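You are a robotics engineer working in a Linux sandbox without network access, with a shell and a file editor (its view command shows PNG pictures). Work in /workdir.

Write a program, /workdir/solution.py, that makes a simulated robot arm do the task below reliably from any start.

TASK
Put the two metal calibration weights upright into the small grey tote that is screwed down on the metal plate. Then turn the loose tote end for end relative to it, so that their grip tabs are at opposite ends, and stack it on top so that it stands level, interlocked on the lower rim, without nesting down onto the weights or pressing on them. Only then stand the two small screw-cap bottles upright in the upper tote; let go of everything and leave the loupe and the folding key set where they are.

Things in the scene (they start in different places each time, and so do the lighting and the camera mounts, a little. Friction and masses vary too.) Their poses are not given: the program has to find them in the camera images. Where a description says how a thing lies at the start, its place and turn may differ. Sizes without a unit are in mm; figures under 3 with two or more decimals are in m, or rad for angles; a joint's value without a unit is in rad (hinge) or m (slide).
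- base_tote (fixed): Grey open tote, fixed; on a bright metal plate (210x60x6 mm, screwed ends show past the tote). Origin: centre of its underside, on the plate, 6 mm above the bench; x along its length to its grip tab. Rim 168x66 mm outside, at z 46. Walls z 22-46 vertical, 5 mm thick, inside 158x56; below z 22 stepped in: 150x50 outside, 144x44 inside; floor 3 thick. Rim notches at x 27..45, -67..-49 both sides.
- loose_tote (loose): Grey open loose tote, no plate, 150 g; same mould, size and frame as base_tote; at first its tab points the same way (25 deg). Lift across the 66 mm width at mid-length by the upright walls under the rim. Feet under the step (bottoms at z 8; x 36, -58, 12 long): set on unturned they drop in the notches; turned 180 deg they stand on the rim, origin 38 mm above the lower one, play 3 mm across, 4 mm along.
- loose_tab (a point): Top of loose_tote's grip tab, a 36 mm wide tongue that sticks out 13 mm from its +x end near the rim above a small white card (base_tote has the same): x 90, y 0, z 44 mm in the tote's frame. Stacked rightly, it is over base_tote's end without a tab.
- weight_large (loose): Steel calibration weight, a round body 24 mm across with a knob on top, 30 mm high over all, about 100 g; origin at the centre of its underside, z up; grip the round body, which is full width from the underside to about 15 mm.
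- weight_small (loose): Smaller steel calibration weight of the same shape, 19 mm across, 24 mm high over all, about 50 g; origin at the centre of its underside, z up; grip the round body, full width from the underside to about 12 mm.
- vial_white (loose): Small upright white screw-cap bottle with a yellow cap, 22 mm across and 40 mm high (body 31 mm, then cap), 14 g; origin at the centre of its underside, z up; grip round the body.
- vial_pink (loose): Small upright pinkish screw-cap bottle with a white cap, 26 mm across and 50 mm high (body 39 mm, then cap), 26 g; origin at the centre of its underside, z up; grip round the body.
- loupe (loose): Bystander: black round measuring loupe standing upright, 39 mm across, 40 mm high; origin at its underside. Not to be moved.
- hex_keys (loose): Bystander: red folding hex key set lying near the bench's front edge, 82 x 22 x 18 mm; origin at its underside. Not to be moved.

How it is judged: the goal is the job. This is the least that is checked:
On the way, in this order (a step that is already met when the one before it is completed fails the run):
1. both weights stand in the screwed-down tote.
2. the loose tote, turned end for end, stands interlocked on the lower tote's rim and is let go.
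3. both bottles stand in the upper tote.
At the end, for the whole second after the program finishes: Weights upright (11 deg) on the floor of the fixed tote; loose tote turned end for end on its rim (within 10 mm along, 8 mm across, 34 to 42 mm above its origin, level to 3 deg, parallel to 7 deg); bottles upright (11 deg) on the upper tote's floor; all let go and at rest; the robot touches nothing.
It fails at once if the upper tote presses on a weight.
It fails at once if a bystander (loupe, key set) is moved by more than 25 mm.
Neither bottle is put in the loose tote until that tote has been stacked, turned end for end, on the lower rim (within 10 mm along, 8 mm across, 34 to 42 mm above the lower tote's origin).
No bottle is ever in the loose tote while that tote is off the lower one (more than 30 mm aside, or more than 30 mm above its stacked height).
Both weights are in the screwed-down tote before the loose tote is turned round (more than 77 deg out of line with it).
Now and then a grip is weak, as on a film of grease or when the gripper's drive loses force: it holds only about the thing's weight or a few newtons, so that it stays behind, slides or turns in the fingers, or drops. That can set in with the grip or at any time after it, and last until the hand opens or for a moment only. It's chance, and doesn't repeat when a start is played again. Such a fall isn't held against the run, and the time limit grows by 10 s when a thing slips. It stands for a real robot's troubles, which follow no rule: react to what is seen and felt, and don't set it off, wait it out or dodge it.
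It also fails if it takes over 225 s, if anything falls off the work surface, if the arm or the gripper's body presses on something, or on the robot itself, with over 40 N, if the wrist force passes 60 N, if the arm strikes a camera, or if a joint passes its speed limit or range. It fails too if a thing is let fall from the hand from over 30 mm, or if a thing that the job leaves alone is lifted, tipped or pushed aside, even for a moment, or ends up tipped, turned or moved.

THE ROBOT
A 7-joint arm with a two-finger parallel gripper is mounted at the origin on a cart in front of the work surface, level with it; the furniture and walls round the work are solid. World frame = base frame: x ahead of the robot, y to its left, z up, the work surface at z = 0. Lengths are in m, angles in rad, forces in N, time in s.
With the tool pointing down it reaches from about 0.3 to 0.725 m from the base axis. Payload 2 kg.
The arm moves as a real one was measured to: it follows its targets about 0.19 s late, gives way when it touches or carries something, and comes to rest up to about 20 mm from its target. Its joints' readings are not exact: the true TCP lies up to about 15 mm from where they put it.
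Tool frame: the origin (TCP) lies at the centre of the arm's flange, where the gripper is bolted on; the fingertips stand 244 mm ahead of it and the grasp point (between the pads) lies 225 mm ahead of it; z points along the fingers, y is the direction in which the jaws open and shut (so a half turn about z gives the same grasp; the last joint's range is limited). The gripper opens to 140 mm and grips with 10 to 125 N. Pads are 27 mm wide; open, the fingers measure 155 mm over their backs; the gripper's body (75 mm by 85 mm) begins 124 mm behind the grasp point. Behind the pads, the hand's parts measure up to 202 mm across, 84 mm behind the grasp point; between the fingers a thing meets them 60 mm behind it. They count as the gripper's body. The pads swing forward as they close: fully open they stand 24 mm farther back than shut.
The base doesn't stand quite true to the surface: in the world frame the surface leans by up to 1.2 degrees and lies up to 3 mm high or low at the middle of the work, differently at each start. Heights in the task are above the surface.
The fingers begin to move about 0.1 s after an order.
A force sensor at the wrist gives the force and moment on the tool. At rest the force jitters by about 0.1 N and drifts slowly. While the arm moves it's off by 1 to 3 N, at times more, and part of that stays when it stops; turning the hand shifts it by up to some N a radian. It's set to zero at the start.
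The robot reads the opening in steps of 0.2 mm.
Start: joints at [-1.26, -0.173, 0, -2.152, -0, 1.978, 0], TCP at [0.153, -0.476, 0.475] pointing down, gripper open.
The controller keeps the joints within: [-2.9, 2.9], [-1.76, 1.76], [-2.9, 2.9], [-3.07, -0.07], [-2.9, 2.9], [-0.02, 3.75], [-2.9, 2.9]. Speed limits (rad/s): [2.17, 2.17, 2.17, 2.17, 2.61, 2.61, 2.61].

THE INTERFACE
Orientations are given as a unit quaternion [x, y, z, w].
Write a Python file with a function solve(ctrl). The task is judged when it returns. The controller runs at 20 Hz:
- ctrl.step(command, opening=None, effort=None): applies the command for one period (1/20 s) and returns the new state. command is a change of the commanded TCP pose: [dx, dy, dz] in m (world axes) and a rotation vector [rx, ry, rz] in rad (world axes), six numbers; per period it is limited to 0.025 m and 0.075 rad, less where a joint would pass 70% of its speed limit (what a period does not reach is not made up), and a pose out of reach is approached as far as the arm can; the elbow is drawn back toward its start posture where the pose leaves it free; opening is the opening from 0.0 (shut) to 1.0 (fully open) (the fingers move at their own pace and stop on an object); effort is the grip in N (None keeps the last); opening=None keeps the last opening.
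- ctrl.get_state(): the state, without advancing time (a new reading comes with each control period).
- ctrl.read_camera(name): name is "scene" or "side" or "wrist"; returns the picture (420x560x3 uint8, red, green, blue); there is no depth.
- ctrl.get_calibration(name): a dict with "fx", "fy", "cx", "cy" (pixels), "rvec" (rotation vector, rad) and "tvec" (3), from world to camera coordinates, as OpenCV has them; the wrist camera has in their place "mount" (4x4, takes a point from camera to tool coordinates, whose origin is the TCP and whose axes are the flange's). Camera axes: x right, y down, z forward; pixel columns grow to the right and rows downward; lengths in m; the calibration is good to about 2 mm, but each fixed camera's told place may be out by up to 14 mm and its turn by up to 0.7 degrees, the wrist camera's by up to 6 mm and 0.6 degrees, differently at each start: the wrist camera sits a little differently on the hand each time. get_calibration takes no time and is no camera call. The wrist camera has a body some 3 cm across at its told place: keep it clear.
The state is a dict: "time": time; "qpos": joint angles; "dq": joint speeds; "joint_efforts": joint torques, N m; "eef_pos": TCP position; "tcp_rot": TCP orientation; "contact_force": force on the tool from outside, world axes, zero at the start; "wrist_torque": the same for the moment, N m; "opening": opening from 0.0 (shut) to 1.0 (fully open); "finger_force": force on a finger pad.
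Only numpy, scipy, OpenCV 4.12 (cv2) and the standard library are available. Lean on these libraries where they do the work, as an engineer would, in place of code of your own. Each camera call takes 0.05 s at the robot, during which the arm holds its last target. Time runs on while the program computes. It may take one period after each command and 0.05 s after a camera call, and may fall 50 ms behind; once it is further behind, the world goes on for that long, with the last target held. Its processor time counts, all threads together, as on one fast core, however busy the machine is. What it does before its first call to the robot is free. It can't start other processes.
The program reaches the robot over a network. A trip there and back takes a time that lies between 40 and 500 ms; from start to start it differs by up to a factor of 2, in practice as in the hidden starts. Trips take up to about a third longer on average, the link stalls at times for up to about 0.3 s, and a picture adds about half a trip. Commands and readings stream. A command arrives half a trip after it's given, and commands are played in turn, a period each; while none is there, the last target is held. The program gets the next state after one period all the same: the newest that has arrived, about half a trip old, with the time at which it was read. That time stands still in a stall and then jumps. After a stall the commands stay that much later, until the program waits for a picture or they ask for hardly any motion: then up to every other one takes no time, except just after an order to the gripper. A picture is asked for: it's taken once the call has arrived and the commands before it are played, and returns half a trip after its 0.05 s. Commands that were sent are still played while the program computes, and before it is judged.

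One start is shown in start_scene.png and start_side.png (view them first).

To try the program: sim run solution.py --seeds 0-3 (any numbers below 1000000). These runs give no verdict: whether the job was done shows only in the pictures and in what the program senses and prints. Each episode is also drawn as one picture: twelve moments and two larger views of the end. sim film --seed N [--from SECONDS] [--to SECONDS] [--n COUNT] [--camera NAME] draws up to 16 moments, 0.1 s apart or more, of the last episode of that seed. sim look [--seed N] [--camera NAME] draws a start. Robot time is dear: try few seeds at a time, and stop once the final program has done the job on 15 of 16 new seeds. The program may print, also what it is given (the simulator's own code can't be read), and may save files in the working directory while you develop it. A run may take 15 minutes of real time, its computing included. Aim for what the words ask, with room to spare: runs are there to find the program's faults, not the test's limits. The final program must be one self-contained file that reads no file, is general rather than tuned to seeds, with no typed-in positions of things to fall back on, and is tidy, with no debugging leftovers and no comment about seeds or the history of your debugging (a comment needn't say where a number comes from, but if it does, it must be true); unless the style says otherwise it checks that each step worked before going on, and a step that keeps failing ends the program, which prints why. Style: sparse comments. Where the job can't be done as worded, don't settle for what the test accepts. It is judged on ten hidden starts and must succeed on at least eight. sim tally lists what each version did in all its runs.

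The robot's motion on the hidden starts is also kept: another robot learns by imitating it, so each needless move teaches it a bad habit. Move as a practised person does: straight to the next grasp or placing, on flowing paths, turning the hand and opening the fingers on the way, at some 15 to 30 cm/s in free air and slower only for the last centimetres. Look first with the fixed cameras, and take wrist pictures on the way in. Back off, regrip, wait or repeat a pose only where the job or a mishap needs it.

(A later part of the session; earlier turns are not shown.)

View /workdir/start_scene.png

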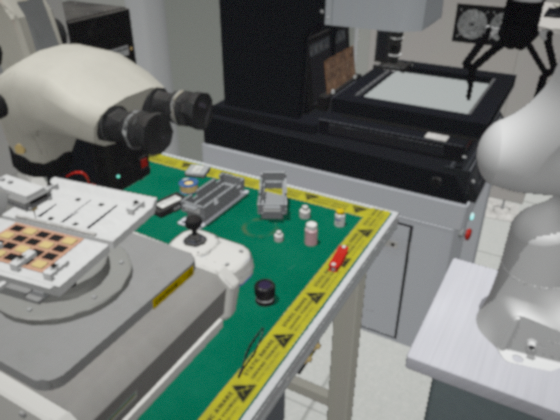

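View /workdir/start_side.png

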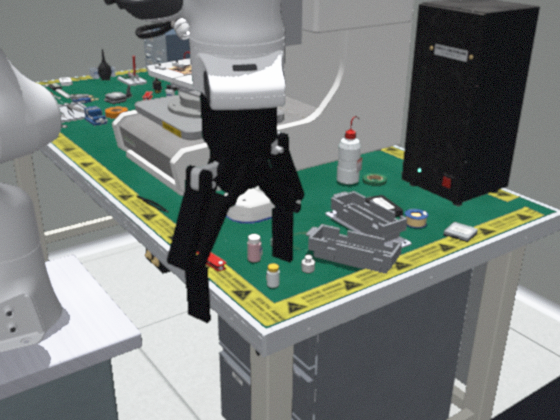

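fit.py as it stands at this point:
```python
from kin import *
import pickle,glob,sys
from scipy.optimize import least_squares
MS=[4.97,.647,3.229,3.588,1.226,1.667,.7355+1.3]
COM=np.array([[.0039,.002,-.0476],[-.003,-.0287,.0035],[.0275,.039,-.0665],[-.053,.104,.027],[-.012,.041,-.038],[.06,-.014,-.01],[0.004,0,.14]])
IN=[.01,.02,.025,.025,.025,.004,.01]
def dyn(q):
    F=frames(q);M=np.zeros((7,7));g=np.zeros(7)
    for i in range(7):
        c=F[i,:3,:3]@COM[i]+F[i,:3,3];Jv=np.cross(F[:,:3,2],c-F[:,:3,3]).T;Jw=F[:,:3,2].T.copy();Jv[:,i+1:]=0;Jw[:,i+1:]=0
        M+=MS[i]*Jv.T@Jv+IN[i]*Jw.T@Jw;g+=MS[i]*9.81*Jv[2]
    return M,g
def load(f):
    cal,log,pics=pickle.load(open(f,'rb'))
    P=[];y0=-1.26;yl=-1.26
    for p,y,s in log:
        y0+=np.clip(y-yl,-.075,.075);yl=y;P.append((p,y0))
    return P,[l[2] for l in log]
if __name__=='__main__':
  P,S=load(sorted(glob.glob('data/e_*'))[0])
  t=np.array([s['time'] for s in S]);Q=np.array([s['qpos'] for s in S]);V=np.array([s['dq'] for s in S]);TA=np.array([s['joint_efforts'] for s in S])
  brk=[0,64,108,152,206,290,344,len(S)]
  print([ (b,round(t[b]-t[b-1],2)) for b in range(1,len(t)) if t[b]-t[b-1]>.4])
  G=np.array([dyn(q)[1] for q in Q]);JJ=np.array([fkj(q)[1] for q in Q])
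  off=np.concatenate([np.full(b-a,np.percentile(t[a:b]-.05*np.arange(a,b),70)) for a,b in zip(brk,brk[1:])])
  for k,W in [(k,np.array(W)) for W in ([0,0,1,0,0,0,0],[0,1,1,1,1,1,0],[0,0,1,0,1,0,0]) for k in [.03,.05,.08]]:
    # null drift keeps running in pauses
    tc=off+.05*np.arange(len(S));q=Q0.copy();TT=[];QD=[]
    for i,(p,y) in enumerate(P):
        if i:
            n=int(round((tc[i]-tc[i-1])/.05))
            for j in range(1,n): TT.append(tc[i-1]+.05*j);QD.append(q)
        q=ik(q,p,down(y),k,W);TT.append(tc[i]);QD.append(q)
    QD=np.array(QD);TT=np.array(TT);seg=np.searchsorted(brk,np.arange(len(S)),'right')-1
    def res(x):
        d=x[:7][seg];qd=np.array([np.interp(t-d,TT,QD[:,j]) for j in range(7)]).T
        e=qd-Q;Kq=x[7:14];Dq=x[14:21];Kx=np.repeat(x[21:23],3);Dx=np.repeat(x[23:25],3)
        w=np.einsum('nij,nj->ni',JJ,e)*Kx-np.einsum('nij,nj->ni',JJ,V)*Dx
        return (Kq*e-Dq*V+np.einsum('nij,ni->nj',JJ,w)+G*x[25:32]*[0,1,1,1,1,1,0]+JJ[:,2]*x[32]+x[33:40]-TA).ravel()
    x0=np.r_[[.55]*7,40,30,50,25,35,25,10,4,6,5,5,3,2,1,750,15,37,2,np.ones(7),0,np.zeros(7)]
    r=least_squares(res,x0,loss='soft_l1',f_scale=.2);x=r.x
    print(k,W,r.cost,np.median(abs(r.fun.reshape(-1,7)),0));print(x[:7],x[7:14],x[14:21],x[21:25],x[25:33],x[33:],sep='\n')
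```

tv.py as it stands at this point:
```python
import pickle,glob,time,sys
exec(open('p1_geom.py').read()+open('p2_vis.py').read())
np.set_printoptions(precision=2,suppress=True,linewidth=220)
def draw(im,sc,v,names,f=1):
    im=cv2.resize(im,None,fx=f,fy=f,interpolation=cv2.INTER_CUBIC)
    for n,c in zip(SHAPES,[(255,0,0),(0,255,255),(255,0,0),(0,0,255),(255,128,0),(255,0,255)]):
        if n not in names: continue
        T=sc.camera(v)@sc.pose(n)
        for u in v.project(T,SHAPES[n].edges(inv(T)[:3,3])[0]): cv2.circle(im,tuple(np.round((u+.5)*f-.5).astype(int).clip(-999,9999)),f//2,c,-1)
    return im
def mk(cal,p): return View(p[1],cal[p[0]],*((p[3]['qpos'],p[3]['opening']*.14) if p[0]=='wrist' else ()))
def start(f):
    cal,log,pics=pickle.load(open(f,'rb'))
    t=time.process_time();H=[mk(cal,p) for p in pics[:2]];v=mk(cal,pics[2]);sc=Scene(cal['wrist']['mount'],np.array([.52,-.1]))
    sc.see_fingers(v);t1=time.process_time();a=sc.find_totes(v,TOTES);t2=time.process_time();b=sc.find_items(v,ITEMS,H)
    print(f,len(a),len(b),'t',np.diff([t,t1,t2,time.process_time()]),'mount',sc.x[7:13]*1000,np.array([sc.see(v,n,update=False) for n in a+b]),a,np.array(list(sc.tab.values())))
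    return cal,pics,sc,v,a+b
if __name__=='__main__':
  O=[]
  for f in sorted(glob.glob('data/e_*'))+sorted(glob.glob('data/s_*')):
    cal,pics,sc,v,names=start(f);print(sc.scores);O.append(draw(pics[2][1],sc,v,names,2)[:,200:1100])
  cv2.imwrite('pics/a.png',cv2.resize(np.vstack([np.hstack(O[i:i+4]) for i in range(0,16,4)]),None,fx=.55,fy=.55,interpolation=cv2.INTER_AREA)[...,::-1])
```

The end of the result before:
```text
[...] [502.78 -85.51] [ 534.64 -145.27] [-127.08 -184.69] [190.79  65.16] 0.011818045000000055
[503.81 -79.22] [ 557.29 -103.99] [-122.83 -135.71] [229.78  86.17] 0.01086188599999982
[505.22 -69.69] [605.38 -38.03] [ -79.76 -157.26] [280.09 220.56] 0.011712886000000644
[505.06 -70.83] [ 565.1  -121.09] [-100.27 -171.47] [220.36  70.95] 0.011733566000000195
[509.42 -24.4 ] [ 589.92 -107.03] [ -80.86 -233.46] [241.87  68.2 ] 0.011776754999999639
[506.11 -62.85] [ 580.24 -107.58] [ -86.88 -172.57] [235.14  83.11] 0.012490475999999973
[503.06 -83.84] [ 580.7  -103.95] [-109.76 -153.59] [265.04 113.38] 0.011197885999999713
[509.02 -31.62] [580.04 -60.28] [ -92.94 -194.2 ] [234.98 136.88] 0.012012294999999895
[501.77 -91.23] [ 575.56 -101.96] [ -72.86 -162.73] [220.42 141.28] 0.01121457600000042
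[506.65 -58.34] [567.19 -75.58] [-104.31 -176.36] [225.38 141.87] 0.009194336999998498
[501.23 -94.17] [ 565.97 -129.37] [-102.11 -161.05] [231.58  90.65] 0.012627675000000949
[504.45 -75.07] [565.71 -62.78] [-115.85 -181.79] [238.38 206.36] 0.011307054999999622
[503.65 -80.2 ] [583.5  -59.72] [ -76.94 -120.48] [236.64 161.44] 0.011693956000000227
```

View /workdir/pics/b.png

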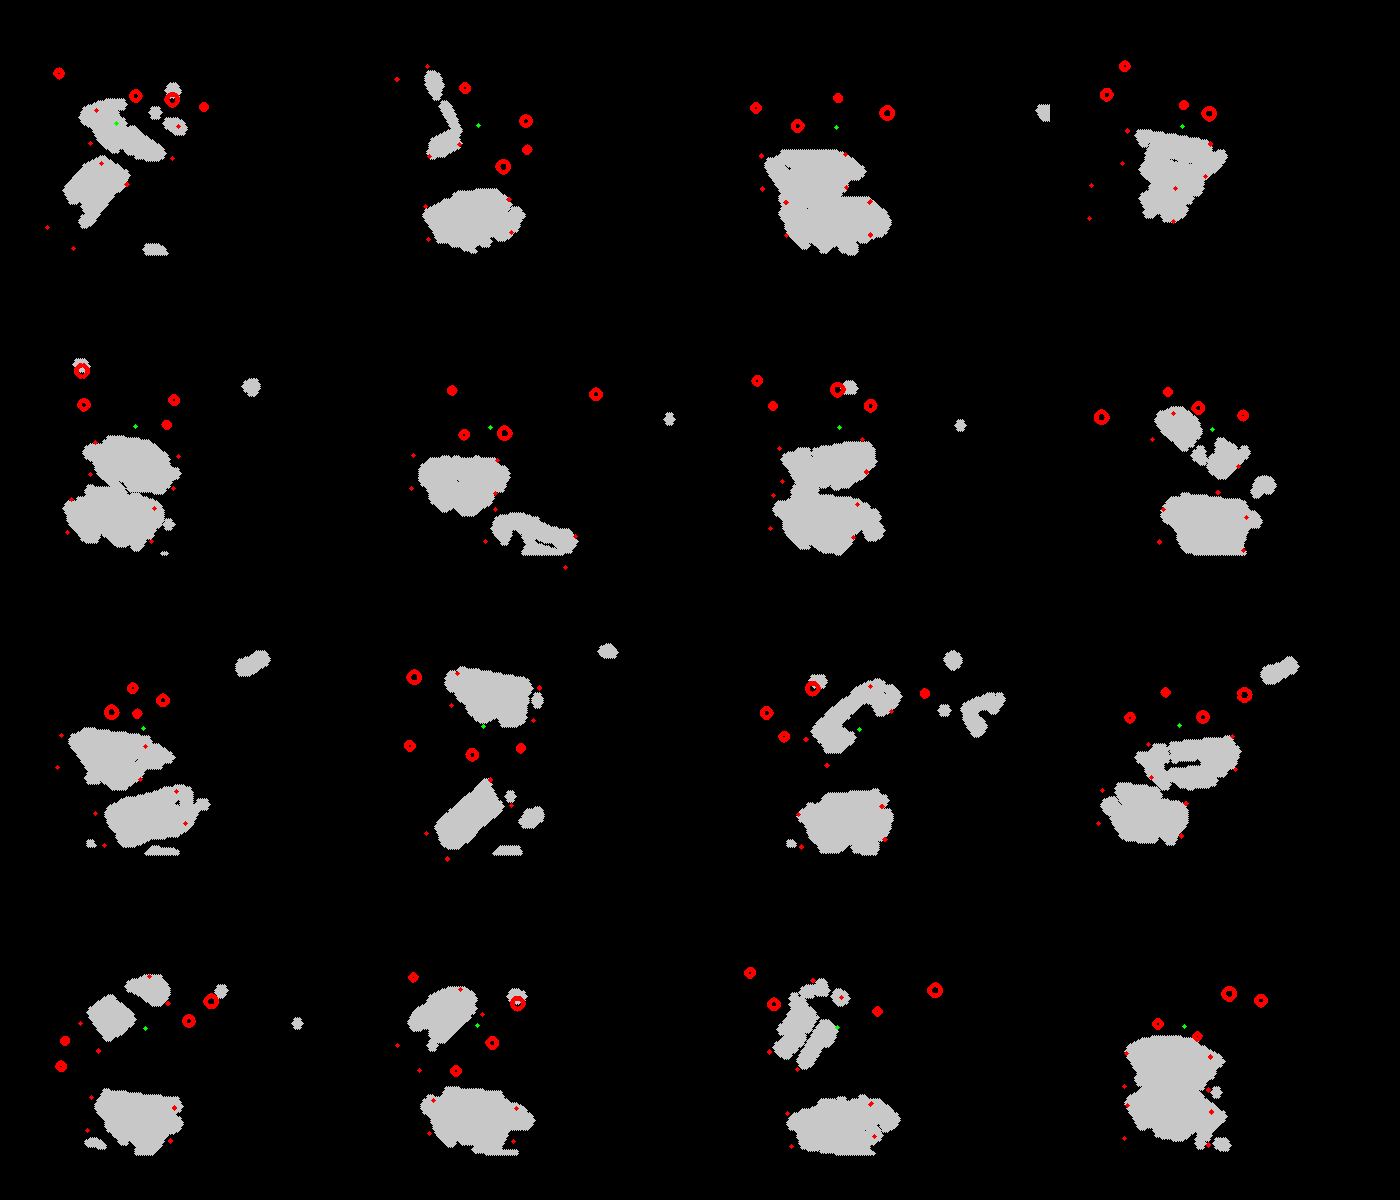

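```bash
cd /workdir; cat > p3_arm.py <<'E'


# ---------------------------------------------------------------- the arm

class Mishap(Exception):
    pass


def hand_frame(pose):
    """Fingertip frame of a pose (x, y, z, yaw, pitch, roll); pitch is about the jaws' axis."""
    return frame(pose[:3], rot(UP * pose[3]) @ rot((0, pose[4], 0)) @ rot((pose[5], 0, 0)) @ down(0))


def hand_pose(T, near_yaw):
    R = T[:3, :3] @ down(0)
    return np.r_[T[:3, 3], near_yaw + wrap(heading(R) - near_yaw), -np.arcsin(R[2, 0]), np.arctan2(R[2, 1], R[2, 2])]


def ease(u, edge):
    """Progress 0..1 with smooth speed ramps that each take the share edge of the time."""
    u = np.clip(u, 0, 1)
    rise = lambda t: np.where(t < edge, t / 2 - edge * np.sin(np.pi * t / edge) / (2 * np.pi), t - edge / 2) / (1 - edge)
    return np.where(u < .5, rise(u), 1 - rise(1 - u))


class Arm:
    """Moves the fingertips in the bench's frame, feeding forward a fitted model of the arm's lag and friction."""
    DT = .05
    KQ = np.diag([15.9, 23.6, 22.3, 20.6, 28., 21.1, 8.8])
    DQ = np.diag([4.3, 6.2, 9.8, 5.5, 2.4, 2.4, 1.2])
    KX, DX = np.repeat([395., 14.2], 3), np.repeat([43.3, 2.2], 3)
    FRICTION, LOAD_FRICTION = np.array([.63, .54, .49, .745, .75, .66, .51]), np.array([0, .015, 0, .005, 0, 0, 0])
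    BIAS, LOAD_BIAS, SAG = np.array([.08, .05, -.03, -.01, .12, .11, -.04]), np.array([0, -.015, -.013, -.01, 0, 0, 0]), 1.9
    MASSES = np.array([4.97, .65, 3.23, 3.59, 1.23, 1.67, 2.04])
    CENTRES = np.array([[4, 2, -48], [-3, -29, 4], [28, 39, -67], [-53, 104, 27], [-12, 41, -38], [60, -14, -10], [4, 0, 140]]) * MM

    def __init__(self, ctrl):
        self.ctrl, self.scene, self.state = ctrl, None, ctrl.get_state()
        self.q, self.v = np.array(self.state['qpos']), np.zeros(7)
        self.target = np.array([-1.26, -.173, 0, -2.152, 0, 1.978, 0])
        self.load, self.watch = 0., None
        self.opening = self.effort = None

    @property
    def width(self):
        return self.state['opening'] * .14

    def pose(self):
        return hand_pose(inv(self.scene.bench()) @ self.scene.hand(self.q), self.q[0] + self.q[2] - self.q[6])

    def tick(self, goal=None):
        """One period: the command that takes the model's fingertips to the world frame goal (None holds still)."""
        F = joint_frames(self.q)
        p = (F[-1] @ FLANGE)[:3, 3]
        J = jacobian(F, p)
        pinv, null = np.linalg.pinv(J), np.linalg.svd(J)[2][-1]
        move = np.zeros(7)
        for _ in range(0 if goal is None else 2):
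            now, want = self.scene.hand(self.q + move) @ inv(TIP), goal @ inv(TIP)
            move += pinv @ np.r_[want[:3, 3] - now[:3, 3], rotvec(want[:3, :3] @ now[:3, :3].T)]
        centres = np.einsum('nij,nj->ni', F[:, :3, :3], self.CENTRES) + F[:, :3, 3]
        levers = np.cross(F[None, :, :3, 2], centres[:, None] - F[None, :, :3, 3]) * np.tri(7)[..., None]
        M = np.einsum('n,nik,njk->ij', self.MASSES, levers, levers) + .09 * np.eye(7)
        gravity = 9.81 * self.MASSES @ levers[..., 2]
        K, D = self.KQ + (J.T * self.KX) @ J, self.DQ + (J.T * self.DX) @ J
        bias = self.BIAS + self.LOAD_BIAS * gravity - J[2] * (self.SAG + 9.81 * self.load)
        friction = self.FRICTION + self.LOAD_FRICTION * abs(gravity)
        # The elbow's swing cannot be commanded: find the speed at which it balances.
        drift = self.target - .05 * null * null[2] * self.target[2]
        v = move / self.DT + np.linspace(-1, 1, 401)[:, None] ** 3 * null
        need = (v - self.v) @ M / self.DT + v @ D + friction * np.clip(v / .0012, -1, 1) - bias
        targets = self.q + v * self.DT + np.linalg.solve(K, need.T).T
        off = np.maximum.accumulate((targets - drift) @ null)
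        at = np.interp(0, off, np.arange(len(off)))
        i = min(int(at), len(off) - 2)
        self.v, wanted = (a[i] + (a[i + 1] - a[i]) * (at - i) for a in (v, targets))
        self.q = self.q + self.v * self.DT
        old, new = tcp(self.target), tcp(wanted)
        command = np.r_[new[:3, 3] - old[:3, 3], rotvec(new[:3, :3] @ old[:3, :3].T)]
        share = 1 / max(1, np.linalg.norm(command[:3]) / .0245, np.linalg.norm(command[3:]) / .074,
                        abs(wanted - self.target).max() / .068)
        self.target = self.target + share * (wanted - self.target)
        if share < 1:
            new = tcp(self.target)
            command = np.r_[new[:3, 3] - old[:3, 3], rotvec(new[:3, :3] @ old[:3, :3].T)]
        self.state = self.ctrl.step(command, opening=self.opening, effort=self.effort)
        self.opening = self.effort = None

    def fingers(self, width, effort=None):
        self.opening, self.effort = min(width / .14, 1.), effort

    def follow(self, path, opening=None):
        """Play poses a period apart; opening is (height of the fingertips from which, width)."""
        bench = self.scene.bench()
        for i, pose in enumerate(path):
            if opening and pose[2] >= opening[0]:
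                self.fingers(opening[1])
                opening = None
            self.tick(bench @ hand_frame(pose))
            trouble = self.watch and self.watch()
            if trouble:
                speed = pose - path[max(i - 1, 0)]
                for share in np.cumsum(np.linspace(1, 0, 6)[1:]) if i + 6 < len(path) else ():
                    self.tick(bench @ hand_frame(pose + speed * share))
                raise Mishap(trouble)

    def leg(self, delta, speed):
        """Offsets, a period apart, along a straight move."""
        cruise = max(np.linalg.norm(delta[:3]) / speed, np.linalg.norm(delta[3:]) / 1.1)
        time = max(cruise + .55, .4) if cruise > .55 else max(1.1 * np.sqrt(cruise / .55), .3)
        n = int(np.ceil(time / self.DT))
        return ease(np.arange(1, n + 1) / n, min(.55 / time, .5))[:, None] * delta

    def line(self, goal, speed=.12):
        start = self.pose()
        self.follow(start + self.leg(goal - start, speed))

    def arc(self, goal, clear, opening=None):
        """Rise, cross and come down in one flowing move, going sideways only above the height clear."""
        start = self.pose()
        top = max(clear + .012, min(start[2], goal[2]))
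        across = goal - start
        across[2] = (goal[2] - top if goal[2] > top else 0) - (start[2] - top if start[2] > top else 0)
        lift = np.array([0, 0, 1., 0, 0, 0])
        up, over = self.leg(lift * max(top - start[2], 0), .22), self.leg(across, .3)
        drop = self.leg(lift * min(goal[2] - top, 0), .12)
        swing = lambda d: np.hypot(d[:, 0], d[:, 1]) + .1 * np.linalg.norm(d[:, 3:], axis=1)
        begin = max((start[2] + up[:, 2] < clear).sum() - (swing(over) < .003).sum(), 0)
        land = max(begin + (swing(over - across) > .003).sum() - (top + drop[:, 2] > clear).sum(), 0)
        n = np.arange(max(len(up), begin + len(over), land + len(drop)))
        at = lambda leg, first: leg[np.clip(n - first, 0, len(leg) - 1)] * (n >= first)[:, None]
        self.follow(start + at(up, 0) + at(over, begin) + at(drop, land), opening and (min(clear, top - .005), opening))

    def sync(self):
        self.q, self.v = np.array(self.state['qpos']), np.zeros(7)

    def wait(self, done, limit):
        """Hold still until done() or for limit seconds."""
        end = self.state['time'] + limit
        while not done() and self.state['time'] < end:
            self.tick()
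        return done()

    def picture(self):
        for _ in range(3):
            self.tick()
        image = self.ctrl.read_camera('wrist')
        self.state = self.ctrl.get_state()
        self.sync()
        return View(image, self.ctrl.get_calibration('wrist'), self.q, self.width)
E
cat > p4_job.py <<'E'


# ---------------------------------------------------------------- the job

STACKED = .038
TRIES = 4


class Job:
    def __init__(self, ctrl):
        self.arm = Arm(ctrl)
        self.fixed = [View(ctrl.read_camera(n), ctrl.get_calibration(n)) for n in ('scene', 'side')]
        self.scene = self.arm.scene = Scene(np.array(ctrl.get_calibration('wrist')['mount']), np.zeros(2))
        self.scene.centre = work_centre(self.fixed)
        self.clutter = np.zeros((0, 2))
        self.inside = {}

    def where(self, name):
        return inv(self.scene.bench()) @ self.scene.pose(name)

    def look(self):
        view = self.arm.picture()
        self.scene.see_fingers(view)
        return view
E
cat > t_ctl.py <<'E'
exec(''.join(open(f).read() for f in['p1_geom.py','p2_vis.py','p3_arm.py']))
import time
np.set_printoptions(precision=1,suppress=True,linewidth=220)
class C:
    n=0
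    def get_state(s): return dict(qpos=np.array([-1.26,-.1706,0,-2.1526,0,1.978,0]))
    def step(s,c,**k): s.n+=1;print(s.n,c*1000,a.pose()*1000,a.v*100)
a=Arm(C());a.scene=Scene(np.eye(4),np.zeros(2));t=time.process_time()
a.arc(np.array([.5,-.1,.29,0,0,0]),.2);a.arc(np.array([.4,-.2,.06,0.3,0,0]),.06);a.line(np.array([.4,-.2,.003,0.3,0,0]));a.arc(np.array([.6,-.1,.01,0.,0,0]),.066)
print((time.process_time()-t)/a.ctrl.n)
E
python3 t_ctl.py | awk 'NR%3==0 || NF==1'
```

```text
3 [ 4.4  6.   1.2  0.5 -7.7 12.6] [  157.1  -470.6   226.7 -1245.6     9.8    11. ] [ 4.5 -5.4  1.6 -4.6  0.2 -0.7 -2.6]
6 [ 8.1 10.6  1.3 -2.7  1.7 32.4] [  167.5  -459.3   228.6 -1207.7     9.5    10.7] [ 16.5 -21.1   8.6 -17.7   1.5  -3.3 -10.5]
9 [10.3 11.3  1.4 -1.2  2.  41.1] [  189.7  -435.4   232.7 -1127.2     8.9    10. ] [ 30.  -34.   16.6 -26.4   4.4  -7.2 -17.6]
12 [ 9.4  8.5  1.3  1.1  0.8 35.2] [  218.7  -404.    238.  -1021.8     8.1     9.1] [ 36.5 -33.2  20.8 -22.6   7.3  -9.9 -18.6]
15 [10.1 10.3  1.8  0.   0.8 36. ] [ 248.4 -371.9  243.5 -913.8    7.2    8.1] [ 38.2 -25.8  21.9 -14.    8.9 -10.7 -16.7]
18 [10.2 10.3  1.8  0.3  0.5 36. ] [ 278.1 -339.7  249.  -805.8    6.4    7.2] [ 39.7 -17.6  22.4  -5.5   9.6 -10.7 -14.8]
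21 [10.3 10.5  1.8  0.6  0.2 36.1] [ 307.9 -307.6  254.5 -697.9    5.5    6.2] [ 41.   -8.8  22.4   2.9   9.1 -10.  -13.1]
24 [15.3  6.6 -1.2  9.7  5.  37.2] [ 337.6 -275.5  260.  -589.9    4.7    5.2] [ 41.1   0.3  22.5  11.3   7.9  -9.1 -11.8]
27 [10.3 10.7  1.8  1.  -0.2 36. ] [ 367.3 -243.4  265.5 -481.9    3.8    4.3] [ 41.    9.5  21.9  19.6   5.4  -8.  -10.7]
30 [10.3 10.7  1.8  1.1 -0.4 35.9] [ 397.  -211.2  271.  -373.9    3.     3.3] [40.7 18.5 20.9 27.7  2.1 -7.3 -9.9]
33 [10.3 10.4  1.8 -7.5  3.4 36.8] [ 426.8 -179.1  276.5 -266.     2.1    2.3] [ 37.5  26.9  21.9  35.8  -1.3  -7.1 -10.1]
36 [ 9.3  9.7  1.8  1.1 -0.6 33.3] [ 456.4 -147.1  281.9 -158.4    1.3    1.3] [37.2 34.8 19.7 43.4 -6.3 -7.6 -9.6]
39 [ 2.7  4.2  1.2 -1.2 -1.4 14.1] [ 481.7 -119.8  286.6  -66.5    0.6    0.5] [30.2 31.8 12.  38.6 -8.7 -6.8 -7. ]
42 [-1.4  0.4  0.2 -1.2 -1.5 -1.7] [ 496.1 -104.2  289.3  -14.1    0.1    0.1] [18.7 16.5  0.9 19.5 -5.8 -3.6 -2.7]
45 [ -0.4   0.8  -0.5  -2.5  -0.2 -23. ] [ 499.9 -100.1  290.    -0.2    0.    -0. ] [ 5.   2.3 -2.3  2.6 -1.2 -0.5 -0. ]
48 [-9.3 -2.4  0.1 -0.8 -6.5 44. ] [ 499.7 -100.3  289.4    0.9    0.    -0. ] [ 7.3 -0.6 -7.8 -3.9 -1.1  2.9 -1.8]
51 [-5.9 -3.6 -9.3 26.1 -8.1  7.7] [ 495.9 -104.1  281.    12.5    0.     0. ] [  7.2  -7.1 -14.9 -29.8   0.1  22.2 -20.9]
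54 [ -6.6  -5.4 -13.   -0.2  -1.2  19. ] [ 485.4 -114.6  258.2   43.8    0.     0. ] [  3.4 -12.  -20.8 -60.7   0.6  47.9 -46. ]
57 [ -4.9  -5.7 -11.9   0.3   0.1  18.5] [ 469.7 -130.3  224.    90.8    0.     0. ] [  0.1  -7.7 -23.7 -72.3  -1.4  63.6 -59.9]
60 [  0.8  -8.1 -16.3   5.1   9.   17.5] [ 452.8 -147.2  187.1  141.6    0.     0. ] [  0.    2.  -25.2 -64.9  -4.5  65.7 -59.5]
63 [ -5.2  -6.3 -13.1  -0.    1.7  16.7] [ 435.9 -164.1  150.2  192.3    0.    -0. ] [ -0.1  12.4 -27.3 -56.8  -7.3  68.1 -58.7]
66 [ -3.   -4.4 -12.2  -1.1   0.4  12.8] [ 419.4 -180.6  110.6  241.8    0.1   -0. ] [ -0.6  28.2 -27.5 -49.1  -9.5  76.4 -54.5]
69 [-1.  -0.3 -0.5 -2.1 -2.8  4.4] [ 406.9 -193.1   76.7  279.4    0.    -0. ] [ -0.1  28.5 -20.  -27.4  -7.1  55.5 -36.1]
72 [ 0.6  1.4  0.6  0.5  0.8 -1.5] [ 401.  -199.    62.1  297.1    0.    -0. ] [  0.2   9.   -7.6  -7.7  -2.2  16.6 -13.3]
75 [  0.4   0.2  -1.1  -1.3   2.2 -14.1] [ 400. -200.   60.  300.    0.   -0.] [ 3.2  0.3 -3.4 -0.2 -0.5  0.5 -0. ]
78 [ 0.3 -0.1 -3.2  0.7  1.   0.1] [ 400.  -200.    58.9  300.     0.    -0. ] [ 2.3  3.2 -2.4 -1.  -0.7  4.2  0.5]
81 [ 0.3 -0.1 -5.5  0.5  0.5  0.2] [ 400.  -200.    52.6  300.     0.    -0. ] [ 2.2 13.1 -2.2 -3.8 -1.7 16.8  1.3]
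84 [ 0.1  0.  -5.8  0.1 -0.4  0.2] [ 400.  -200.    39.5  300.     0.    -0. ] [ 2.  23.2 -2.2 -5.3 -2.8 28.5  2.1]
87 [-0.1  0.1 -3.6 -0.5 -1.   0.1] [ 400.  -200.    23.5  300.     0.    -0. ] [ 1.8 26.2 -2.2 -4.2 -3.3 30.4  2.4]
90 [-0.4  0.2 -0.8 -0.6 -0.9  0.1] [ 400.  -200.    10.4  300.     0.    -0. ] [ 1.8 19.1 -2.1 -2.  -2.4 21.1  1.8]
93 [-0.3  0.1  0.5 -0.2 -0.1 -0. ] [ 400.  -200.     4.1  300.     0.    -0. ] [ 1.9  7.2 -2.  -0.6 -0.8  7.7  0.6]
96 [ 2.2 -1.9 -0.2 12.9 -3.8  7.5] [ 400. -200.    3.  300.    0.   -0.] [ 1.1  0.2 -1.1 -0.   0.1  0.2 -0.1]
99 [-1.   0.7  6.8 -0.7 -2.4  0.3] [ 400.  -200.     5.2  300.     0.    -0. ] [ 1.  -7.9 -0.8  0.6  1.1 -8.5 -0.8]
102 [-0.8  0.5  9.5  0.4 -1.1  0.2] [ 400.  -200.    17.7  300.    -0.     0. ] [  1.3 -28.6  -0.9   3.3   3.3 -31.9  -2.3]
105 [ 0.4 -0.4  7.   1.4  1.3 -0.1] [ 400.  -200.    40.5  300.     0.     0. ] [  1.4 -39.5  -1.1   8.1   3.5 -47.5  -2.6]
108 [ 8.5  2.9  1.   1.1  4.2 -7.9] [ 402.3 -198.8   63.3  296.5   -0.     0. ] [  6.5 -23.8  -0.   16.6   1.7 -40.4  10.1]
111 [ 13.6   5.6  -2.5 -13.2   7.1 -13.3] [ 416.8 -191.6   75.8  274.7    0.    -0. ] [ 18.7  14.6   6.6  34.2  -0.6 -19.6  45.9]
114 [ 14.7   6.9   1.   -0.7  -2.3 -24.4] [ 447.3 -176.4   78.   229.1    0.1   -0.1] [ 26.5  47.   14.5  56.9  -4.2 -10.1  79.3]
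117 [ 11.8   5.3   0.8  -1.5  -1.5 -20.3] [ 486.6 -156.7   78.   170.1    0.    -0.1] [ 27.2  56.8  14.8  72.2  -8.5 -15.7  88. ]
120 [ 13.5   6.7  -0.   -1.4  -1.  -20.7] [ 526.7 -136.6   78.   109.9    0.    -0. ] [ 26.3  59.6  11.7  80.  -11.2 -21.   84.8]
123 [  6.6   3.4  -1.5  -2.2  -1.  -11.3] [ 564.4 -117.8   77.    53.4   -0.     0. ] [ 24.1  56.8   6.4  76.  -11.  -20.1  70.8]
126 [-0.3  1.1 -4.1 -1.4 -1.1 -0.3] [ 589.8 -105.1   71.    15.3    0.    -0. ] [16.1 40.4  0.1 43.2 -7.  -3.3 39.2]
129 [-2.1 -0.1 -6.2 -1.3 -0.7  3.7] [ 599.3 -100.4   58.1    1.1   -0.     0. ] [ 3.7 23.2 -0.1  5.9 -4.9 17.  11.6]
132 [ 1.7  1.  -5.7 -0.5 -0.5 -0.2] [ 600.  -100.    41.1   -0.    -0.     0. ] [ 1.  18.9 -1.5 -5.6 -4.2 24.3  2.7]
135 [-0.2  0.  -2.6 -0.7 -0.4  0.1] [ 600.  -100.    24.9   -0.    -0.    -0. ] [ 2.7 16.9 -3.2 -3.5 -2.8 20.3  1.8]
138 [-0.2  0.  -0.4 -0.3 -0.1 -0. ] [ 600.  -100.    14.2   -0.    -0.    -0. ] [ 3.4  9.7 -3.8 -1.5 -0.4 11.2  0.2]
141 [-0.1 -0.1  0.2  5.5 -0.3  2.2] [ 600.  -100.    10.3   -0.    -0.    -0. ] [ 0.9  2.4 -1.  -0.3 -0.   2.7  0. ]
0.0010238959580419588
```

```bash
cd /workdir; cat > p4_job.py <<'E'


# ---------------------------------------------------------------- the job

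STACKED, FLOOR = .038, .003
TRIES = 5


def footprint(shape):
    if isinstance(shape, Round):
        return shape.parts[0][:32]
    return shape.points[shape.points[:, 2] > .03]


class Job:
    def __init__(self, ctrl):
        self.arm = Arm(ctrl)
        self.fixed = [View(ctrl.read_camera(n), ctrl.get_calibration(n)) for n in ('scene', 'side')]
        self.scene = self.arm.scene = Scene(np.array(ctrl.get_calibration('wrist')['mount']), work_centre(self.fixed))
        self.grid = Grid(self.scene.centre, .37, .0025)
        self.free = np.zeros(self.grid.size, np.uint8)
        self.placed = {}

    def where(self, name):
        return inv(self.scene.bench()) @ self.scene.pose(name)

    def look(self):
        view = self.arm.picture()
        self.scene.see_fingers(view)
        return view

    # ------------------------------------------------------------ room to move

    def map_bench(self, view):
        """Mark where this picture shows no clutter; known things are kept clear of by their shapes."""
        mat = (view.green + view.yellow > .45).astype(np.uint8)
        tape = cv2.morphologyEx((view.yellow > .5).astype(np.uint8), cv2.MORPH_CLOSE, np.ones((31, 31), np.uint8))
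        bare = mat | tape & (view.pale + view.red < .5) | (self.scene.cover(view, self.scene.floor, 4) > 0)
        bare |= (self.scene.bench_mask(view) == 0) & (view.q is not None) & (cv2.dilate(tape, np.ones((61, 61))) > 0)
        self.free |= view.plan(bare * view.clear, self.scene.camera(view) @ self.scene.bench(), self.grid) > .5

    def obstacles(self, but):
        """Points (x, y, top). Clutter is taken to be the taller the farther it is from bare bench."""
        taken = cv2.morphologyEx(1 - self.free, cv2.MORPH_OPEN, disc(2))
        depth = cv2.distanceTransform(taken, cv2.DIST_L2, 3) * self.grid.step
        near = (taken > 0) & (depth < .08)
        out = [np.c_[self.grid.xy[near] - self.scene.centre + apply(inv(self.scene.bench()), np.r_[self.scene.centre, 0])[:2],
                     np.minimum(.04 + 1.6 * depth[near], .11)]]
        for name in self.scene.floor:
            if name != but:
                T = self.where(name)
                xy = apply(T, footprint(SHAPES[name]))[:, :2]
                out.append(np.c_[xy, np.full(len(xy), T[2, 3] + SHAPES[name].height)])
        return np.concatenate(out)

    def clear_height(self, a, b, radius, but=None):
        points = self.obstacles(but)
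        way, off = b[:2] - a[:2], points[:, :2] - a[:2]
        off = off - np.clip(off @ way / (way @ way + 1e-9), 0, 1)[:, None] * way
        return np.max(points[np.linalg.norm(off, axis=1) < radius, 2], initial=.02) + .01

    def travel(self, goal, radius, hang=0., but=None, opening=None):
        """Go to a pose just above goal, over whatever is on the way."""
        over = self.clear_height(goal, goal, radius, but) + hang + .006
        clear = self.clear_height(self.arm.pose(), goal, radius, but) + hang
        self.arm.arc(np.r_[goal[:2], max(over, goal[2] + .02), goal[3:]], clear, opening)

    def descend(self, goal):
        self.arm.arc(goal, self.arm.pose()[2] - .012)

    @staticmethod
    def finger_room(points, pose, width):
        local = abs((points[:, :2] - pose[:2]) @ rot(UP * pose[3])[:2, :2])
        half = np.where(points[:, 2:] > pose[2] + .05, (.02, width / 2 + .036), (.0135, width / 2 + .0075))
        gap = local - half
        return np.min(np.where(gap.max(1) > 0, np.linalg.norm(np.maximum(gap, 0), axis=1), gap.max(1)), initial=.1)

    @staticmethod
    def yaws(xy, yaw, period):
        """The equivalents of yaw that the last joint can reach at xy."""
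        options = yaw + period * np.arange(-60, 61)
        return options[abs(options - np.arctan2(xy[1], xy[0])) < 2.6]

    # ------------------------------------------------------------ finding things

    def survey(self):
        start, centre = self.arm.pose(), self.scene.centre
        aim = centre + .03 * (start[:2] - centre) / np.linalg.norm(start[:2] - centre)
        for shift in ((0, 0), (.06, -.06), (-.03, .08)):
            self.arm.arc(np.r_[aim + shift, .29, 0, 0, 0], .15)
            view = self.look()
            if not set(TOTES) <= set(self.scene.floor):
                self.scene.find_totes(view, [n for n in TOTES if n not in self.scene.floor])
            if set(TOTES) <= set(self.scene.floor):
                self.scene.find_items(view, [n for n in ITEMS if n not in self.scene.floor], self.fixed)
                self.map_bench(view)
            missing = [n for n in SHAPES if n not in self.scene.floor]
            if not missing:
                return
        raise GiveUp('cannot find the ' + ' or the '.join(missing))

    def confirm(self, view, name):
        """Check that a round thing still stands near where it is thought to be, and refine its place."""
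        scene, shape = self.scene, SHAPES[name]
        T = scene.camera(view) @ scene.pose(name)
        moved, score = match_round(view, shape, T, 16)
        if np.linalg.norm((moved - T)[:3, 3]) > .003:
            scene.put(name, scene.drop_to(view, moved, scene.floor[name], shape.height), .002, scene.floor[name])
        share = scene.see(view, name)
        LOG('confirm', name, score, share, (moved - T)[:3, 3] * 1000)
        return score > .45 and share > .3

    # ------------------------------------------------------------ holding things

    def grip(self, name, width, effort):
        """Close on a thing and return its pose in the hand."""
        arm = self.arm
        arm.fingers(0., effort)
        arm.wait(lambda: arm.state['finger_force'] > .6 * effort or arm.width < width - .006, 1.8)
        arm.sync()
        LOG('grip', name, arm.width * 1000, arm.state['finger_force'])
        if abs(arm.width - width) > .003:
            raise Mishap('the fingers did not close on the ' + name)
        held = inv(hand_frame(arm.pose())) @ self.where(name)
        held[1, 3] = 0
        arm.watch = lambda: arm.width < width - .003 and 'the %s slipped' % name
        return held

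    def in_hand(self, view, name, held):
        """The thing's pose in the hand as the picture shows it."""
        C = inv(self.scene.lens()) @ TIP
        spread = np.diag(np.array([.002, .0007, .002, .01, .04, .01]) ** 2)
        xi, _, share = fit_edges(view, SHAPES[name], C @ held, spread)
        LOG('in hand', name, share, xi * 1000)
        return held @ twist(xi) if share > .25 else held

    def release(self, width):
        arm = self.arm
        arm.watch, arm.load = None, 0.
        arm.fingers(width)
        for _ in range(4):
            arm.tick()
        return self.look()

    def hand_for(self, T, held, near_yaw):
        return hand_pose(T @ inv(held), near_yaw)

    # ------------------------------------------------------------ weights and bottles

    def spot(self, name, tote):
        """Free place on the tote's floor, on the side the thing comes from."""
        T = self.where(tote)
        others = [n for n, t in self.placed.items() if t == tote]
        side = np.sign(apply(inv(T), self.where((others + [name])[0])[:3, 3])[0]) * (-1 if others else 1)
        return T @ frame((side * .028, 0, FLOOR))

    def item_grasp(self, name, end_yaw):
        shape, T, now = SHAPES[name], self.where(name), self.arm.pose()
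        points = self.obstacles(name)
        points = points[np.linalg.norm(points[:, :2] - T[:2, 3], axis=1) < .09]
        options = []
        for yaw in self.yaws(T[:2, 3], end_yaw, np.pi / 18):
            turn = abs(wrap(2 * (yaw - end_yaw))) / 2
            for gap in (.009, .006, .004):
                pose = np.r_[T[:2, 3], T[2, 3] + (.003 if shape.height < .035 else .005), yaw, 0, 0]
                width = 2 * (shape.radius + gap)
                room = min(self.finger_room(points, pose, width), .007)
                options.append((abs(yaw - now[3]) + 1.1 * turn - 600 * room - 150 * gap + .2 * abs(yaw), pose, width))
        return min(options, key=lambda o: o[0])[1:]

    def move_item(self, name, tote):
        arm, scene, shape = self.arm, self.scene, SHAPES[name]
        end_yaw = heading(self.where(tote)) + np.pi / 2
        grasp, width = self.item_grasp(name, end_yaw)
        self.travel(grasp + np.eye(6)[2] * (shape.height - .004), .04, opening=width)
        view = self.look()
        if not self.confirm(view, name):
            raise Mishap('the %s is not where it was' % name)
        self.map_bench(view)
        grasp[:2] = self.where(name)[:2, 3]
        self.descend(grasp)
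        held = self.grip(name, 2 * shape.radius, 30.)
        held[:3, :3] = down(0)
        arm.load = shape.mass

        spot = self.spot(name, tote)
        yaw = min(self.yaws(spot[:2, 3], end_yaw, np.pi), key=lambda y: abs(y - grasp[3]))
        turn = frame(R=rot(UP * wrap(yaw - heading(spot))))
        along = inv(self.where(tote)) @ spot @ turn
        self.travel(self.hand_for(spot @ turn, held, yaw), .035, held[2, 3], name)
        view = self.look()
        held = self.in_hand(view, name, held)
        hidden = cv2.dilate(view.silhouette(inv(scene.lens()) @ TIP @ held, shape.parts), disc(3))
        LOG('tote', scene.see_tote(view, tote, hidden), scene.tab)
        spot = self.where(tote) @ along
        self.descend(self.hand_for(spot @ frame(-UP * .001), frame(held[:3, 3], down(0)), yaw))
        view = self.release(2 * shape.radius + .014)
        scene.put(name, np.r_[(hand_frame(arm.pose()) @ held)[:2, 3] + scene.origin(), 0], .002, spot[2, 3])
        LOG('placed', name, scene.see(view, name), apply(inv(self.where(tote)), self.where(name)[:3, 3]) * 1000)
        self.placed[name] = tote

    # ------------------------------------------------------------ the loose tote

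    def seat(self):
        return self.where(BASE) @ frame(UP * STACKED) @ HALF_TURN

    def tote_grasp(self):
        T, now, seat = self.where(LOOSE), self.arm.pose(), self.seat()
        points = self.obstacles(LOOSE)
        options = []
        for yaw in self.yaws(T[:2, 3], heading(T), np.pi):
            for end in self.yaws(seat[:2, 3], yaw + wrap(heading(seat) - heading(T)), 2 * np.pi):
                for gap in (.008, .006, .004):
                    for along in (0, -.01, .01):
                        pose = np.r_[apply(T, (along, 0, .018 - setback(.066))), yaw, 0, 0]
                        room = min(self.finger_room(points, pose, .066 + 2 * gap), .005)
                        cost = abs(yaw - now[3]) + abs(end - yaw) - 600 * room - 300 * gap + 50 * abs(along)
                        options.append((cost, along, yaw, end, .066 + 2 * gap))
        return min(options)[1:]

    def stack(self):
        arm, scene = self.arm, self.scene
        along, yaw, end, width = self.tote_grasp()

        def grasp():
            T = self.where(LOOSE)
            return np.r_[apply(T, (along, 0, .018 - setback(.066))), yaw + wrap(2 * (heading(T) - yaw)) / 2, 0, 0]

        self.travel(grasp() + np.eye(6)[2] * .04, .055, opening=width)
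        view = self.look()
        share = scene.see_tote(view, LOOSE)
        LOG('loose', share, scene.tab)
        if share < .3:
            raise Mishap('the loose tote is not where it was')
        self.map_bench(view)
        self.descend(grasp())
        held = self.grip(LOOSE, .066, 40.)
        arm.load = .15
        self.travel(self.hand_for(self.seat(), held, end), .11, .02, LOOSE)
        view = self.look()
        held = self.in_hand(view, LOOSE, held)
        self.descend(self.hand_for(self.seat() @ frame(-UP * .0015), held, end))
        view = self.look()
        held = self.in_hand(view, LOOSE, held)
        off = untwist(inv(self.seat()) @ hand_frame(arm.pose()) @ held)
        LOG('seated', off * 1000)
        view = self.release(.066 + .016)
        scene.put(LOOSE, scene.place_of(scene.bench() @ self.seat()), .002, self.seat()[2, 3])
        LOG('stacked', scene.see(view, LOOSE), untwist(inv(self.seat()) @ self.where(LOOSE)) * 1000)

    # ------------------------------------------------------------ all of it

    def fill(self, names, tote):
        here, there = self.arm.pose()[:2], self.where(tote)[:2, 3]
        detour = lambda n: np.linalg.norm(self.where(n)[:2, 3] - here) - np.linalg.norm(self.where(n)[:2, 3] - there)
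        for name in sorted(names, key=detour):
            self.move_item(name, tote)

    def run(self):
        self.survey()
        self.fill(ITEMS[:2], BASE)
        self.stack()
        self.fill(ITEMS[2:], LOOSE)
        self.arm.line(self.arm.pose() + np.eye(6)[2] * .08, .2)


def solve(ctrl):
    try:
        Job(ctrl).run()
        print('done')
    except (GiveUp, Mishap) as why:
        print('giving up:', why)
E
python3 - <<'E'
s=open('p4_job.py').read()
s=s.replace("self.grid.xy[near] - self.scene.centre + apply(inv(self.scene.bench()), np.r_[self.scene.centre, 0])[:2],\n                     ","self.grid.xy[near], ").replace(" + scene.origin()","")
open('p4_job.py','w').write(s)
E
cat > dev_tail.py <<'E'

import pickle, time as _t
np.set_printoptions(precision=1,suppress=True,linewidth=200)
_D=dict(steps=[],pics=[],logs=[])
def LOG(*a):
    s=' '.join('%.2f'%x if isinstance(x,(float,np.floating)) else str({k[:4]:round(float(v),2) for k,v in x.items()}) if isinstance(x,dict) else str(x) for x in a)
    s='%.1f [%d] %s'%(_D['t'](),len(_D['pics'])-1,s);_D['logs'].append(s);print(s)
_sync=Arm.sync
def sync(self):
    a=self.pose();_sync(self);e=(self.pose()-a)*1000
    _D.setdefault('err',[]).append(e);_D.setdefault('syncs',[]).append(len(_D['steps']))
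Arm.sync=sync
_ji=Job.__init__
def ji(self,c): _D['job']=self;_ji(self,c)
Job.__init__=ji
class _C:
    def __init__(s,c): s.c=c
    def __getattr__(s,k): return getattr(s.c,k)
    def step(s,cmd,**k):
        st=s.c.step(cmd,**k);a=_D['job'].arm;_D['steps'].append((np.array(cmd),k,st,a.q.copy(),a.target.copy(),a.load));return st
    def read_camera(s,n):
        a=s.c.get_state();im=s.c.read_camera(n);sc=getattr(_D['job'],'scene',None)
        _D['pics'].append((n,im,a,s.c.get_state(),sc and (sc.x.copy(),sc.P.copy(),dict(sc.floor),sc.centre,dict(sc.tab)),len(_D['steps'])));return im
_solve=solve
def solve(ctrl):
    _D['t']=lambda:ctrl.get_state()['time']
    cal={n:ctrl.get_calibration(n) for n in['scene','side','wrist']}
    try: _solve(_C(ctrl))
    finally:
        if 'err' in _D: e=np.array(_D['err']);print('arm err rms',np.sqrt((e**2).mean(0)),'max',abs(e).max(0))
        key='%.5f'%cal['side']['tvec'][0];print('key',key,'x',_D['job'].scene.x[:16]*1000)
        pickle.dump((cal,_D['steps'],_D['pics'],_D['logs'],_D.get('err'),_D.get('syncs')),open('data/r%s.pkl'%key,'wb'))
E
cat > mk.sh <<'E'
cat p1_geom.py p2_vis.py p3_arm.py p4_job.py dev_tail.py > dev.py
E
sh mk.sh; sim run dev.py --seeds 0-1
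```

```text
seed 0: ran (56.65 s, 1.02 s of it while the program computed)
  peaks (forces smoothed over 0.04 s; joint_speed as a share of its limit): {'wrist_N': 12.96, 'joint_speed': 0.5}
  printed:
    7.5 [3] confirm large weight 0.81 0.42 [ 0.6 -1.9  0. ]
    9.2 [3] grip large weight 21.66 29.44
    11.8 [4] in hand large weight 0.27 [-1.4 -0.   0.1 -0.2 54.  -0. ]
    11.8 [4] tote 0.40 {'loos': 0.12, 'base': 0.15}
    14.1 [5] placed large weight 0.42 [-29.2  -2.7   3. ]
    16.8 [6] confirm small weight 0.90 0.50 [ 1.2 -0.6  0. ]
    18.4 [6] grip small weight 17.10 20.49
    20.8 [7] in hand small weight 0.30 [-0.7 -0.1  0.4  0.8 10.6  0. ]
    20.8 [7] tote 0.32 {'loos': 0.12, 'base': 0.2}
    23.2 [8] placed small weight 0.44 [28.8 -1.9  3. ]
    26.0 [9] loose 0.41 {'loos': 0.23, 'base': 0.2}
    27.8 [9] grip loose tote 64.75 37.75
    31.8 [10] in hand loose tote 0.43 [-0.2  0.2  0.1 -0.6  3.8  6.1]
    33.6 [11] in hand loose tote 0.38 [-0.   0.  -0.2  1.  -0.8 -0.1]
    33.6 [11] seated [ 0.1  0.8 -0.   2.9  0.1 -1. ]
    34.7 [12] stacked 0.38 [-0.   0.4  0.  -0.  -0.  -1.7]
    38.1 [13] confirm pink bottle 0.84 0.67 [0.7 0.  0. ]
    39.9 [13] grip pink bottle 24.40 29.30
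    42.4 [14] in hand pink bottle 0.57 [ 0.2 -0.  -0.5  0.1 -4.4  0. ]
    42.4 [14] tote 0.30 {'loos': 0.23, 'base': 0.2}
    44.6 [15] placed pink bottle 0.60 [-27.4   1.7   3. ]
    47.4 [16] confirm white bottle 0.82 0.56 [0. 0. 0.]
    49.1 [16] grip white bottle 20.06 29.27
    51.6 [17] in hand white bottle 0.52 [-0.4 -0.   1.1  1.9 -5.7 -0. ]
    51.7 [17] tote 0.37 {'loos': 0.31, 'base': 0.2}
    53.9 [18] placed white bottle 0.50 [27.3  2.4  3. ]
    done
    arm err rms [2.4 1.1 1.3 3.  3.4 2.2] max [5.1 3.1 2.6 8.6 6.5 5.5]
    key -0.43988 x [ -3.1   5.   -1.6  -3.1  14.    0.2 -17.7  -2.8  -2.2   3.1   7.8   8.    3.3   3.1   4.8   6.4]
seed 1: ran (59.34 s, 1.03 s of it while the program computed)
  peaks (forces smoothed over 0.04 s; joint_speed as a share of its limit): {'wrist_N': 8.2, 'joint_speed': 0.58}
  printed:
    7.7 [3] confirm large weight 0.91 0.54 [-0.6 -1.9  0. ]
    9.4 [3] grip large weight 22.12 21.38
    12.3 [4] in hand large weight 0.35 [-0.9 -0.   0.1  0.7  5.6  0. ]
    12.4 [4] tote 0.49 {'base': 0.18, 'loos': 0.12}
    14.8 [5] placed large weight 0.45 [26.1 -1.2  3. ]
    17.5 [6] confirm small weight 0.88 0.60 [1.2 1.9 0. ]
    19.2 [6] grip small weight 16.42 30.75
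    21.9 [7] in hand small weight 0.39 [-1.3 -0.1  0.   0.3  6.3 -0. ]
    22.0 [7] tote 0.46 {'base': 0.25, 'loos': 0.12}
    24.2 [8] placed small weight 0.49 [-27.6  -1.4   3. ]
    27.2 [9] loose 0.56 {'base': 0.25, 'loos': 0.2}
    29.1 [9] grip loose tote 64.75 42.58
    32.4 [10] in hand loose tote 0.64 [0.  0.1 1.4 1.5 2.3 1.3]
    34.2 [11] in hand loose tote 0.61 [ 0.1 -0.   0.3 -0.2 -2.3  0.1]
    34.2 [11] seated [ 0.4 -0.   1.  -0.4 -4.7 -3.2]
    35.5 [12] stacked 0.61 [ 0.1 -0.4  0.  -0.  -0.  -3.8]
    39.2 [13] confirm pink bottle 0.80 0.65 [1.4 0.  0. ]
    41.1 [13] grip pink bottle 24.40 29.24
    43.8 [14] in hand pink bottle 0.63 [ 0.5 -0.1 -1.1  1.7  0.6  0. ]
    43.8 [14] tote 0.47 {'base': 0.25, 'loos': 0.26}
    46.1 [15] placed pink bottle 0.57 [-28.    0.9   3. ]
    49.3 [16] confirm white bottle 0.85 0.67 [1.3 0.  0. ]
    51.1 [16] grip white bottle 20.06 29.34
    54.2 [17] in hand white bottle 0.54 [-0.2 -0.   0.7  1.8 -5.5  0. ]
    54.3 [17] tote 0.52 {'base': 0.25, 'loos': 0.32}
    56.5 [18] placed white bottle 0.67 [27.3  1.6  3. ]
    done
    arm err rms [2.6 0.9 1.4 2.2 4.1 3.4] max [5.7 1.7 3.7 7.9 7.4 7.8]
    key -0.45565 x [ -3.5   1.1   4.3  -3.2  11.4  -1.7 -17.6   3.1  -2.1   2.6   3.6   5.8   3.1   3.5  -6.1  -4.6]
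seed 0 drawn, picture: /workdir/pics/film_20_0.png
seed 1 drawn, picture: /workdir/pics/film_20_1.png
2 run
```

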